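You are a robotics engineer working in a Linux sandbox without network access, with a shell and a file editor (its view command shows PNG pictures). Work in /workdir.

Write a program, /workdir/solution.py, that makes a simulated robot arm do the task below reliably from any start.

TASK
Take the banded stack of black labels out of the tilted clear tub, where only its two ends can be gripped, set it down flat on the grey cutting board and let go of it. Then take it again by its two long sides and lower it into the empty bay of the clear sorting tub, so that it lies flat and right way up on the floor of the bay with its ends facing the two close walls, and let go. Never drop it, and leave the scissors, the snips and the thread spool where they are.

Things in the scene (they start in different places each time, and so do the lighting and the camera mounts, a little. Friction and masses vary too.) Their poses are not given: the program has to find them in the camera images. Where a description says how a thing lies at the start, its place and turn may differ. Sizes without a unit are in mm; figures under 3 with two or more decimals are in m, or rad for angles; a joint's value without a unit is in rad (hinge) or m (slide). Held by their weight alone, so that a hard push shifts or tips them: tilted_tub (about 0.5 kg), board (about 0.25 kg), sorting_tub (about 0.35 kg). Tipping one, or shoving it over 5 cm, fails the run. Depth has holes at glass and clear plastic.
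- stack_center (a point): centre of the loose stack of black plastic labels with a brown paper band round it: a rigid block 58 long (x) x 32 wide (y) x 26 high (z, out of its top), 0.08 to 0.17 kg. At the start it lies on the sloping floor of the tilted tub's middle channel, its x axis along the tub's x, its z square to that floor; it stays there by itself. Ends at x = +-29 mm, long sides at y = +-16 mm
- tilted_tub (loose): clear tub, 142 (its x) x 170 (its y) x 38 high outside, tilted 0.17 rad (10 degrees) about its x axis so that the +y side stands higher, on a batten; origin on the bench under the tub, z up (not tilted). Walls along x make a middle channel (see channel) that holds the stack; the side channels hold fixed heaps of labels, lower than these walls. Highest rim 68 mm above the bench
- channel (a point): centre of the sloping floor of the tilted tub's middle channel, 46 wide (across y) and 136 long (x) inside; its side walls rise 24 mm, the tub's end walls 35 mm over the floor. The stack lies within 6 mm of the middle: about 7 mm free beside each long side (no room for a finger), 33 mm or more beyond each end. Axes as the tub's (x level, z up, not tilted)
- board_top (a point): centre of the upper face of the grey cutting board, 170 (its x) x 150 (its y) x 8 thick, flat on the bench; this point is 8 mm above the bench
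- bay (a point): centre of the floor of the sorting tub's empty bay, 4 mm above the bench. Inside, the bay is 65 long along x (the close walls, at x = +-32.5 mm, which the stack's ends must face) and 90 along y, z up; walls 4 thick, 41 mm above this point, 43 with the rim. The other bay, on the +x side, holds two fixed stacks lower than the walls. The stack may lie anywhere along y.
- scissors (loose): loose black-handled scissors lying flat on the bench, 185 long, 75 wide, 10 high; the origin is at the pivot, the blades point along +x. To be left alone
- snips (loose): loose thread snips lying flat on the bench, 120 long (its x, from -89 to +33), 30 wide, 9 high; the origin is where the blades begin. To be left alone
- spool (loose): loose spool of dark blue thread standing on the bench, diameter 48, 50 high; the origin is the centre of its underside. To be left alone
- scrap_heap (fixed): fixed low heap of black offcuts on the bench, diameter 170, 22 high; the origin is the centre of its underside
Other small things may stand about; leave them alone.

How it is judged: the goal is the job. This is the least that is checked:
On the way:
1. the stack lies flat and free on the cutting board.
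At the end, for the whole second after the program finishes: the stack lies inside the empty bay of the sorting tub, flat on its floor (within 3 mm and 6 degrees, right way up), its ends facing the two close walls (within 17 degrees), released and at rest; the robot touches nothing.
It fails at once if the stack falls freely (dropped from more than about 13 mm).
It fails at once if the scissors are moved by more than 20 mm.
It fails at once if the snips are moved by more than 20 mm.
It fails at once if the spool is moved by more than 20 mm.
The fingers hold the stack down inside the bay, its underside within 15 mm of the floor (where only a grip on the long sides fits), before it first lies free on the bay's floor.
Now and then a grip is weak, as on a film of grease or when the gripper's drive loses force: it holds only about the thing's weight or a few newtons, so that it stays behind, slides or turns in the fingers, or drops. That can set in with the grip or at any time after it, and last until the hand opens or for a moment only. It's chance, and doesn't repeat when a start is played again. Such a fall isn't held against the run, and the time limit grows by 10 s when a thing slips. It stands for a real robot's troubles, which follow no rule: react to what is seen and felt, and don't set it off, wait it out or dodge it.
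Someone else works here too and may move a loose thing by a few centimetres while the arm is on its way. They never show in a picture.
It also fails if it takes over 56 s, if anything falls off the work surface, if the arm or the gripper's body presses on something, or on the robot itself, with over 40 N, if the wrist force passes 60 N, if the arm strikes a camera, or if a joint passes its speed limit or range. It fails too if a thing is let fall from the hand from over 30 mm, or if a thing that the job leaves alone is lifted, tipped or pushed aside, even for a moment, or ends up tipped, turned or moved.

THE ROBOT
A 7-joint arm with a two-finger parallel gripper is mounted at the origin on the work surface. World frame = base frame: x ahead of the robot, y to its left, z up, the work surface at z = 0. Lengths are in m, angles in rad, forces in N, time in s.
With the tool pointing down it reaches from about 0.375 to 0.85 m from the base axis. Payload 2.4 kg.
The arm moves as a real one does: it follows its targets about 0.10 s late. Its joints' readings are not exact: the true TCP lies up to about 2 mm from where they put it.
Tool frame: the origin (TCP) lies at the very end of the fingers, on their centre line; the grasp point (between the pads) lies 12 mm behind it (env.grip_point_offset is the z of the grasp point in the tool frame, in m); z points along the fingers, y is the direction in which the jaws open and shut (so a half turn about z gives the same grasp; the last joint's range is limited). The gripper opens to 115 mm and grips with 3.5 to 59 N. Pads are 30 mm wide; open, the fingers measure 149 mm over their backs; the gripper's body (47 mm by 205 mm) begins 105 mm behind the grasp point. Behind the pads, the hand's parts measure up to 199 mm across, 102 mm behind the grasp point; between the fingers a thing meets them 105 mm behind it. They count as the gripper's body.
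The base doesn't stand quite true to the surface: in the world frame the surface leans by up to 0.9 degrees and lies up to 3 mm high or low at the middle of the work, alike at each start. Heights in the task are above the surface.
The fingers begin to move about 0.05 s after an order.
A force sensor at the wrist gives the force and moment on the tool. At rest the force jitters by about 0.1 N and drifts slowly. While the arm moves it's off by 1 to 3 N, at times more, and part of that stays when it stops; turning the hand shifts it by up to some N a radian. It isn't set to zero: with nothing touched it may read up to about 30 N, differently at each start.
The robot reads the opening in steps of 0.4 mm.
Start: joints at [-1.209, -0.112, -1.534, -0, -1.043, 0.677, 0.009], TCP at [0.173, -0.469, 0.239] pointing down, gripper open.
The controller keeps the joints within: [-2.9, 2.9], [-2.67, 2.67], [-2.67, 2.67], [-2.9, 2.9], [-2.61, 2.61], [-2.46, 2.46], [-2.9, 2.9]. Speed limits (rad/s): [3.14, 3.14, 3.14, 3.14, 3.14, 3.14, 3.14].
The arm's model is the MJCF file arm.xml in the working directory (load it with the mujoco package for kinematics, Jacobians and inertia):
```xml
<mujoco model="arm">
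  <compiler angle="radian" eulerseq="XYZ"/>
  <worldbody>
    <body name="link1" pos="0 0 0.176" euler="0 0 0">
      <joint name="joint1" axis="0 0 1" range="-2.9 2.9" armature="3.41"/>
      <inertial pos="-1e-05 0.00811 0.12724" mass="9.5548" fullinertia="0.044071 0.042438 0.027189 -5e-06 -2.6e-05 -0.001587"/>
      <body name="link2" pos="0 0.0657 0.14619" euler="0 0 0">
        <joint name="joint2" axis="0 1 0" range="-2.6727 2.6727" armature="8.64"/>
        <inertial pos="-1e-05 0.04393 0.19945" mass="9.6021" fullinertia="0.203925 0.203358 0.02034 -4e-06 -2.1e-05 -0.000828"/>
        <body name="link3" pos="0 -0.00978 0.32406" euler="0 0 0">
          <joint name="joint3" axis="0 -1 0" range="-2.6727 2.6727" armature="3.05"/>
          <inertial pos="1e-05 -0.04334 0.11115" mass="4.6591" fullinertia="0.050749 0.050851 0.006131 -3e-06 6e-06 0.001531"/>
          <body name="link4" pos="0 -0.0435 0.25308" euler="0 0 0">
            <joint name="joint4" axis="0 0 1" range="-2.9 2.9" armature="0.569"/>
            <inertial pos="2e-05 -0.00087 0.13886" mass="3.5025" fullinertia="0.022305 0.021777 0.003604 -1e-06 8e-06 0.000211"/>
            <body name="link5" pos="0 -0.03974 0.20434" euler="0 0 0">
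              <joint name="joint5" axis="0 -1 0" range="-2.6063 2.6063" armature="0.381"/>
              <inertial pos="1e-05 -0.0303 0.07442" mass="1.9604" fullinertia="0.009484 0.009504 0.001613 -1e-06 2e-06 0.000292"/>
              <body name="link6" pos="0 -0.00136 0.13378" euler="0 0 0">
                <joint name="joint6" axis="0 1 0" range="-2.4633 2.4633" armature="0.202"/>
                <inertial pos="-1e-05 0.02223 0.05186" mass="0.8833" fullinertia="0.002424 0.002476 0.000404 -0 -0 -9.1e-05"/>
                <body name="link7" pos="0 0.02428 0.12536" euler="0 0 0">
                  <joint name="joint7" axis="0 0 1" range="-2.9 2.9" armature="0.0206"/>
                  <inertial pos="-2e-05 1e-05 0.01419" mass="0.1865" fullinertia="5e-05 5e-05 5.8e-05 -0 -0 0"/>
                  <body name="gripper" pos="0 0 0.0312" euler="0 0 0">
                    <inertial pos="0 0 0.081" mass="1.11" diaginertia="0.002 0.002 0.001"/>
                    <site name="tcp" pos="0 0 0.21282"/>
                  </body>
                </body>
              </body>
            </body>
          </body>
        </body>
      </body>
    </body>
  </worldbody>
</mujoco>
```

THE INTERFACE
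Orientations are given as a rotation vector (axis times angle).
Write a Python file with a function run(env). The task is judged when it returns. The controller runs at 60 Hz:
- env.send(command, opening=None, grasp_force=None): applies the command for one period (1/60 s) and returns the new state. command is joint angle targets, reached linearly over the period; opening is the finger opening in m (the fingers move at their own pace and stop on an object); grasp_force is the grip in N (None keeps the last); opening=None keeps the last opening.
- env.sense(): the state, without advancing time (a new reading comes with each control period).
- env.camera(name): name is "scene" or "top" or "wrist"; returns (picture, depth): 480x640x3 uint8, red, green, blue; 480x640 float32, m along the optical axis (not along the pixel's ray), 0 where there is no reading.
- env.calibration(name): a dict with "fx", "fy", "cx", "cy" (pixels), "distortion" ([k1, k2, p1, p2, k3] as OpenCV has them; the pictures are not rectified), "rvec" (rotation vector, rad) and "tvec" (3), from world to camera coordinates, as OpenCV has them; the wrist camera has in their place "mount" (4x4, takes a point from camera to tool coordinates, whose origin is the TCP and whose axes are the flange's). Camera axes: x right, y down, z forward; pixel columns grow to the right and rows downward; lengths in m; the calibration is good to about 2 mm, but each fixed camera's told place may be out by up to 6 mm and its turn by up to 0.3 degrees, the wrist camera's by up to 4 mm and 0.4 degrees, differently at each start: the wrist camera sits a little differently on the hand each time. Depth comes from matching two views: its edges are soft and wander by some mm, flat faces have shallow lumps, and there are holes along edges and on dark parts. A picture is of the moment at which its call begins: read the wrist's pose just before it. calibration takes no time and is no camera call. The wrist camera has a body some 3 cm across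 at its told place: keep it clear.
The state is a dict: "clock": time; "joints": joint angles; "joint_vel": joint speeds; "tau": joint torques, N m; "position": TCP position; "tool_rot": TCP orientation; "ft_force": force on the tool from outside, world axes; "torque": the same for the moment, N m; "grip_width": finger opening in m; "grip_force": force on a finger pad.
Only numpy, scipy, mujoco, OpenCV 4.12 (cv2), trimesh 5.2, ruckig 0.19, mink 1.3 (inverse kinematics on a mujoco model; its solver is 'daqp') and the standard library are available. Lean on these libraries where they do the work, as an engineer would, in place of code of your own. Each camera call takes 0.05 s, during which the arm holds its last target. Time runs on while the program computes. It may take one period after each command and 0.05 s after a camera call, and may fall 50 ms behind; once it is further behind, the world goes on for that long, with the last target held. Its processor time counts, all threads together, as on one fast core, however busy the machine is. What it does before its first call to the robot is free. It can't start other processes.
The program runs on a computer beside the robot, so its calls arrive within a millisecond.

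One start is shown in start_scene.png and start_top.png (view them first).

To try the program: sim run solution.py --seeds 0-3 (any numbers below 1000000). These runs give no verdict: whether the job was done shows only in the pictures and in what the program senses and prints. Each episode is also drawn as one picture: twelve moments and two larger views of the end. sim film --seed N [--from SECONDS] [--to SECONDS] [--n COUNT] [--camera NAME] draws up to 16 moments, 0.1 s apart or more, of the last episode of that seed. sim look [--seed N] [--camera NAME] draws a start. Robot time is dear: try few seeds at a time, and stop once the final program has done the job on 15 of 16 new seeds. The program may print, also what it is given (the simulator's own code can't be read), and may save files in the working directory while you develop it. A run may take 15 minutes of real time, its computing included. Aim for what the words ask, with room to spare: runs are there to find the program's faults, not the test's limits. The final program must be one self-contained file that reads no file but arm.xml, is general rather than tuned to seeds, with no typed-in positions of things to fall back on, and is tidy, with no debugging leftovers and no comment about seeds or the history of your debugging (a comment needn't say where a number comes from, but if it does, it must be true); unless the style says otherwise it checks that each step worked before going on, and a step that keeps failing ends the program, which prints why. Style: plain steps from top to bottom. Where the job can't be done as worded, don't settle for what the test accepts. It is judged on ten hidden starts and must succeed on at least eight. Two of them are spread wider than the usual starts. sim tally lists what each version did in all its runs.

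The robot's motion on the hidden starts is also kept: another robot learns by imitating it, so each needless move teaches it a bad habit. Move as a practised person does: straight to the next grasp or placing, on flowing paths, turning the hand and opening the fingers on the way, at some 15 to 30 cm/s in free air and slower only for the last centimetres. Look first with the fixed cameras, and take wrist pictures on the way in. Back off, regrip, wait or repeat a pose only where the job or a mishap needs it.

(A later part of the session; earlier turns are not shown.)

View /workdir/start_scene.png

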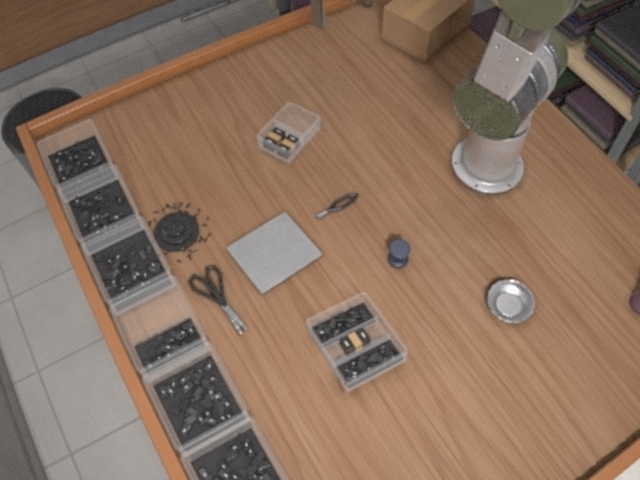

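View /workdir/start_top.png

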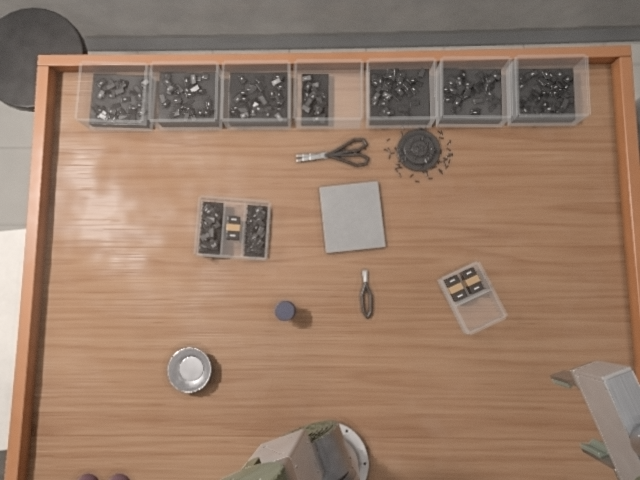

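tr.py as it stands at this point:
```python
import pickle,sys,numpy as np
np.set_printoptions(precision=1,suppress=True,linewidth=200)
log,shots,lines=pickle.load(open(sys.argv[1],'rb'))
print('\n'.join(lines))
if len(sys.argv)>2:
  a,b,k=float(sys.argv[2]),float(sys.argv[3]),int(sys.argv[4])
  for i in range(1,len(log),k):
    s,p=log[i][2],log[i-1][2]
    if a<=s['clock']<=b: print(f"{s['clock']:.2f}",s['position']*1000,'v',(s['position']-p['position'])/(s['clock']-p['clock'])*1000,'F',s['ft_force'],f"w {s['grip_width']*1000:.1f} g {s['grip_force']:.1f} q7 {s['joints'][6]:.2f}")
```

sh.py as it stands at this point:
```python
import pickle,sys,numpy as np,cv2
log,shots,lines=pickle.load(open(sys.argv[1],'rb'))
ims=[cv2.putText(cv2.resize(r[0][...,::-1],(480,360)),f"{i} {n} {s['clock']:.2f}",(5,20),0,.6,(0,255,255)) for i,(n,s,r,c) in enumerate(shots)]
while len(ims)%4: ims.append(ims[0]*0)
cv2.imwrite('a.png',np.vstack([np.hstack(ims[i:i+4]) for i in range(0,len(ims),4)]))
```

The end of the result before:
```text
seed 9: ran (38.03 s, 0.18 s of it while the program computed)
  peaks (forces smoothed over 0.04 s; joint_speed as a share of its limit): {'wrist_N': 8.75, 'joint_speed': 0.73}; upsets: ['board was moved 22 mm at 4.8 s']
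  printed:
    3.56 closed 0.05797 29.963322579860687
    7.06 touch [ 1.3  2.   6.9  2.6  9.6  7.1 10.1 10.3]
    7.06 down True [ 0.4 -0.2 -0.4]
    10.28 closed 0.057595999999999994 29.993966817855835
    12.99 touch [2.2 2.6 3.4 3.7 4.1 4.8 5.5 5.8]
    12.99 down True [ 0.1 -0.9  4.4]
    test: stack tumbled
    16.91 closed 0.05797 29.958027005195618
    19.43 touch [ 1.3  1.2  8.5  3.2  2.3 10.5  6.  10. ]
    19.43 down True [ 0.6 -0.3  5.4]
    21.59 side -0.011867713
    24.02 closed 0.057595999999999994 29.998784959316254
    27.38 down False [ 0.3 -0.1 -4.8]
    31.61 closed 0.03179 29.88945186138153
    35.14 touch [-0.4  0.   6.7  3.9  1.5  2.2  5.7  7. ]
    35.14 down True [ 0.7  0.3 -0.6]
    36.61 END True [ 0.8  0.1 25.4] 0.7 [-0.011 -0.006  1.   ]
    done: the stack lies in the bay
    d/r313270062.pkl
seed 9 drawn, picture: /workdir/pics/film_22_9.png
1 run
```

```bash
cd /workdir; python tr.py d/r313270062.pkl 25.5 28.5 6 | awk '$1>13'; sim film --seed 9 --from 20 --to 30 --n 16 --camera scene; python sh.py d/r313270062.pkl
```

View /workdir/a.png

```text
15.53 wrist fit 0.945 0.01 [449.1  72.7  43.8] 15.5 [-0.003  0.001  1.   ]
15.59 wrist fit 0.943 -0.01 [448.7  74.4  43.7] 15.4 [-0.003 -0.006  1.   ]
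15.59 aim 0 0.5 [ 0.4491  0.0733  0.0247  1.8391  0.0063 -0.0031]
15.79 wrist fit 0.939 0.02 [448.5  75.3  43.8] 14.5 [-0.004 -0.001  1.   ]
15.79 aim 1 0.8 [ 0.4491  0.0734  0.0248  1.8239  0.0013 -0.0038]
16.91 closed 0.05797 29.958027005195618
18.02 wrist fit 0.937 -0.02 [460.7  79.9  99.6] 17.5 [-0.005  0.001  1.   ]
18.02 held [ -0.    0.1 -18.9] [ 0.002  0.001 -1.   ] [0.013 1.    0.001]
18.02 wrist board [0.447  0.0693] [0.145 0.173] 0.012358805
18.02 aim 0 32.2 [ 0.4469  0.0693  0.0195  1.9002  0.0024 -0.0006]
18.52 wrist fit 0.933 -0.02 [457.2  77.6  54. ] 19.6 [0.004 0.001 1.   ]
18.52 wrist fit 0.934 -0.03 [457.2  77.6  54. ] 19.6 [ 0.004 -0.001  1.   ]
18.52 held [  0.1   0.  -18.9] [ 0.     0.002 -1.   ] [0.004 1.    0.002]
18.52 wrist board [0.4473 0.0729] [0.153 0.173] 0.012290303
18.52 aim 1 0.5 [ 0.447   0.0691  0.0194  1.9087  0.0011 -0.0017]
19.43 touch [ 1.3  1.2  8.5  3.2  2.3 10.5  6.  10. ]
19.43 down True [ 0.6 -0.3  5.4]
20.26 wrist fit 0.937 -0.03 [447.3  69.5  43.7] 20.1 [-0.007  0.01   1.   ]
20.26 aim 0 5.5 [ 0.4476  0.0689  0.0247  1.9215 -0.0097 -0.0065]
20.41 wrist fit 0.942 -0.02 [447.7  68.5  43.7] 19.8 [-0.011  0.015  1.   ]
20.41 aim 1 0.8 [ 0.4479  0.0683  0.0247  1.916  -0.0154 -0.0106]
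21.59 side -0.011867713
24.02 closed 0.057595999999999994 29.998784959316254
27.38 down False [ 0.3 -0.1 -4.8]
29.01 wrist fit 0.948 0.44 [447.6  68.5  37.5] 20.3 [-0.003  0.     1.   ]
29.01 aim 0 1.4 [ 0.4476  0.0685  0.0185  1.9255 -0.0003 -0.003 ]
29.32 wrist fit 0.994 0.57 [447.4  69.   38. ] 19.7 [-0.006 -0.006  1.   ]
29.32 aim 1 1.0 [ 0.4475  0.0691  0.019   1.9143  0.006  -0.0056]
30.19 wrist fit 0.98 0.45 [448.3  70.3  38. ] 20.0 [-0.013  0.01   1.   ]
30.19 aim 0 1.7 [ 0.4485  0.0701  0.019   3.49   -0.0101 -0.0135]
30.52 wrist fit 0.931 0.64 [448.1  71.2  37.9] 20.1 [-0.013  0.003  1.   ]
30.52 aim 1 1.1 [ 0.4484  0.0711  0.0189  3.4928 -0.0034 -0.0132]
31.61 closed 0.03179 29.88945186138153
33.39 wrist fit 0.985 0.52 [658.5 248.7  35.3] 24.0 [-0.012  0.006  1.   ]
33.39 wrist fit 0.989 0.52 [640.6 289.   35.1] 24.2 [-0.012  0.003  1.   ]
33.39 wrist fit 0.961 0.78 [561.8 205.6 112.9] -157.1 [ 0.001 -0.001  1.   ]
33.39 wrist fit 0.961 0.78 [561.8 205.6 112.9] -157.1 [ 0.001 -0.001  1.   ]
33.39 held [ -0.5   0.6 -19. ] [ 0.002 -0.003 -1.   ] [1.    0.002 0.002]
33.39 aim 0 5.8 [ 0.5854  0.2395  0.0162  3.5631 -0.0035  0.0004]
33.64 wrist fit 0.995 0.57 [658.1 248.3  35.2] 24.1 [-0.015  0.006  1.   ]
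33.64 wrist fit 0.996 0.56 [640.1 288.4  34.9] 24.2 [-0.016 -0.002  1.   ]
33.64 wrist fit 0.951 0.77 [586.6 235.8 104.7] 23.5 [0.002 0.001 1.   ]
33.64 held [ -0.4   0.7 -19. ] [-0.  0. -1.] [-1.    -0.004  0.   ]
33.64 aim 1 0.7 [ 0.5851  0.2389  0.0161  3.5667  0.0002 -0.    ]
35.14 touch [-0.4  0.   6.7  3.9  1.5  2.2  5.7  7. ]
35.14 down True [ 0.7  0.3 -0.6]
36.24 wrist fit 0.994 0.56 [640.2 287.6  34.9] 24.2 [-0.015 -0.011  1.   ]
36.24 wrist fit 0.995 0.57 [658.2 247.4  35.1] 24.1 [-0.01  -0.003  1.   ]
36.24 wrist fit 0.964 0.59 [586.  239.3  34.4] 24.0 [-0.011 -0.006  1.   ]
36.61 END True [ 0.8  0.1 25.4] 0.7 [-0.011 -0.006  1.   ]
25.54 [445.7  71.8  58.7] v [ 12.8 -45.2 -25.4] F [-2.5 -1.8 -5.9] w 57.6 g 30.0 q7 0.98
25.64 [447.   67.5  55.8] v [  7.4 -36.9 -30.7] F [-1.6 -2.2 -5.9] w 57.6 g 30.0 q7 0.86
25.74 [447.   64.9  53. ] v [ -2.2 -17.2 -22.7] F [-2.2 -2.5 -7.5] w 57.6 g 30.0 q7 0.79
25.84 [447.   63.9  51.5] v [ 1.9 -6.3 -9.8] F [-2.5 -2.1 -8. ] w 57.6 g 30.0 q7 0.76
25.94 [447.6  63.9  50.8] v [10.1  5.9 -8. ] F [-2.5 -2.1 -7.4] w 57.6 g 30.0 q7 0.74
26.04 [448.4  65.4  49.1] v [ -3.7  18.5 -21. ] F [-1.8 -1.5 -6.9] w 57.6 g 30.0 q7 0.73
26.14 [446.5  67.   46.4] v [-15.8   8.8 -33.7] F [-2.3 -1.5 -7.1] w 57.6 g 30.0 q7 0.73
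26.24 [447.   66.9  42.7] v [ 19.3  -6.7 -33.6] F [-2.2 -1.2 -7.5] w 57.6 g 30.0 q7 0.73
26.34 [448.1  66.3  40.9] v [  7.2  -4.3 -13.1] F [-2.2 -1.6 -6.6] w 57.6 g 30.0 q7 0.72
26.44 [448.6  66.   39.3] v [  3.4  -3.4 -15.5] F [-2.2 -1.4 -6.8] w 57.6 g 30.0 q7 0.72
26.54 [449.   65.6  37.9] v [  3.8  -2.3 -14.5] F [-2.4 -1.5 -6.8] w 57.6 g 30.0 q7 0.72
26.64 [449.2  65.5  36.5] v [  2.   -1.2 -13. ] F [-2.6 -1.3 -6.8] w 57.6 g 30.0 q7 0.72
26.74 [449.5  65.4  35.2] v [  2.5  -1.1 -12.3] F [-2.5 -1.5 -7.2] w 57.6 g 30.0 q7 0.72
26.84 [449.7  65.3  34. ] v [  1.7  -0.8 -12. ] F [-2.5 -1.3 -6.8] w 57.6 g 30.0 q7 0.72
26.94 [449.9  65.2  32.9] v [  2.2  -0.9 -11.5] F [-2.6 -1.5 -6.7] w 57.6 g 30.0 q7 0.72
27.04 [449.9  65.3  31.6] v [ -4.3   1.5 -14. ] F [-2.3 -1.5 -6.7] w 57.6 g 30.0 q7 0.72
27.14 [449.3  65.5  30.2] v [ -4.2   2.3 -13.4] F [-2.4 -1.5 -6.9] w 57.6 g 30.0 q7 0.72
27.24 [449.1  65.6  28.9] v [ -0.3   0.2 -12.6] F [-2.5 -1.3 -6.8] w 57.6 g 30.0 q7 0.71
27.34 [449.1  65.6  27.6] v [ -0.8   0.3 -12.1] F [-2.5 -1.5 -6.9] w 57.6 g 30.0 q7 0.71
27.44 [449.   65.7  26.5] v [-1.6  1.4 -9.7] F [-1.8 -2.1 -6.3] w 58.3 g 0.0 q7 0.71
27.54 [448.6  66.   26.1] v [-0.8  2.4 -1.7] F [-2.  -1.3 -5.4] w 67.3 g 0.0 q7 0.71
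27.64 [448.9  65.9  26.2] v [ 7.4 -3.1 -2.5] F [-2.  -1.7 -5.2] w 74.8 g 0.0 q7 0.71
27.74 [448.5  66.   26.1] v [ 2.5 -0.4 -2.5] F [-2.3 -1.5 -5.5] w 75.9 g 0.0 q7 0.71
27.84 [448.7  65.9  26.3] v [ 2.1 -0.3 -0.3] F [-2.1 -1.5 -5.3] w 75.9 g 0.0 q7 0.71
27.94 [448.5  65.4  26.7] v [ -1.4 -16.2  17.2] F [-2.8 -1.3 -6.6] w 75.9 g 0.0 q7 0.71
28.04 [449.6  61.4  31.7] v [ 25.5 -56.8  64.8] F [-3.2 -1.3 -5.9] w 75.9 g 0.0 q7 0.71
28.14 [452.9  54.7  38.9] v [ 32.1 -69.2  75. ] F [-2.5 -1.6 -5.6] w 75.9 g 0.0 q7 0.72
28.24 [455.6  47.9  46.3] v [ 23.7 -65.8  71.9] F [-2.9 -1.5 -5.9] w 75.9 g 0.0 q7 0.72
28.34 [457.8  41.7  52.9] v [ 20.9 -58.2  62.1] F [-2.3 -1.6 -5.1] w 75.9 g 0.0 q7 0.72
28.44 [459.5  36.6  57.9] v [ 12.3 -43.9  40. ] F [-2.2 -2.  -5.1] w 75.9 g 0.0 q7 0.72
picture: /workdir/pics/part_1_9.png
```

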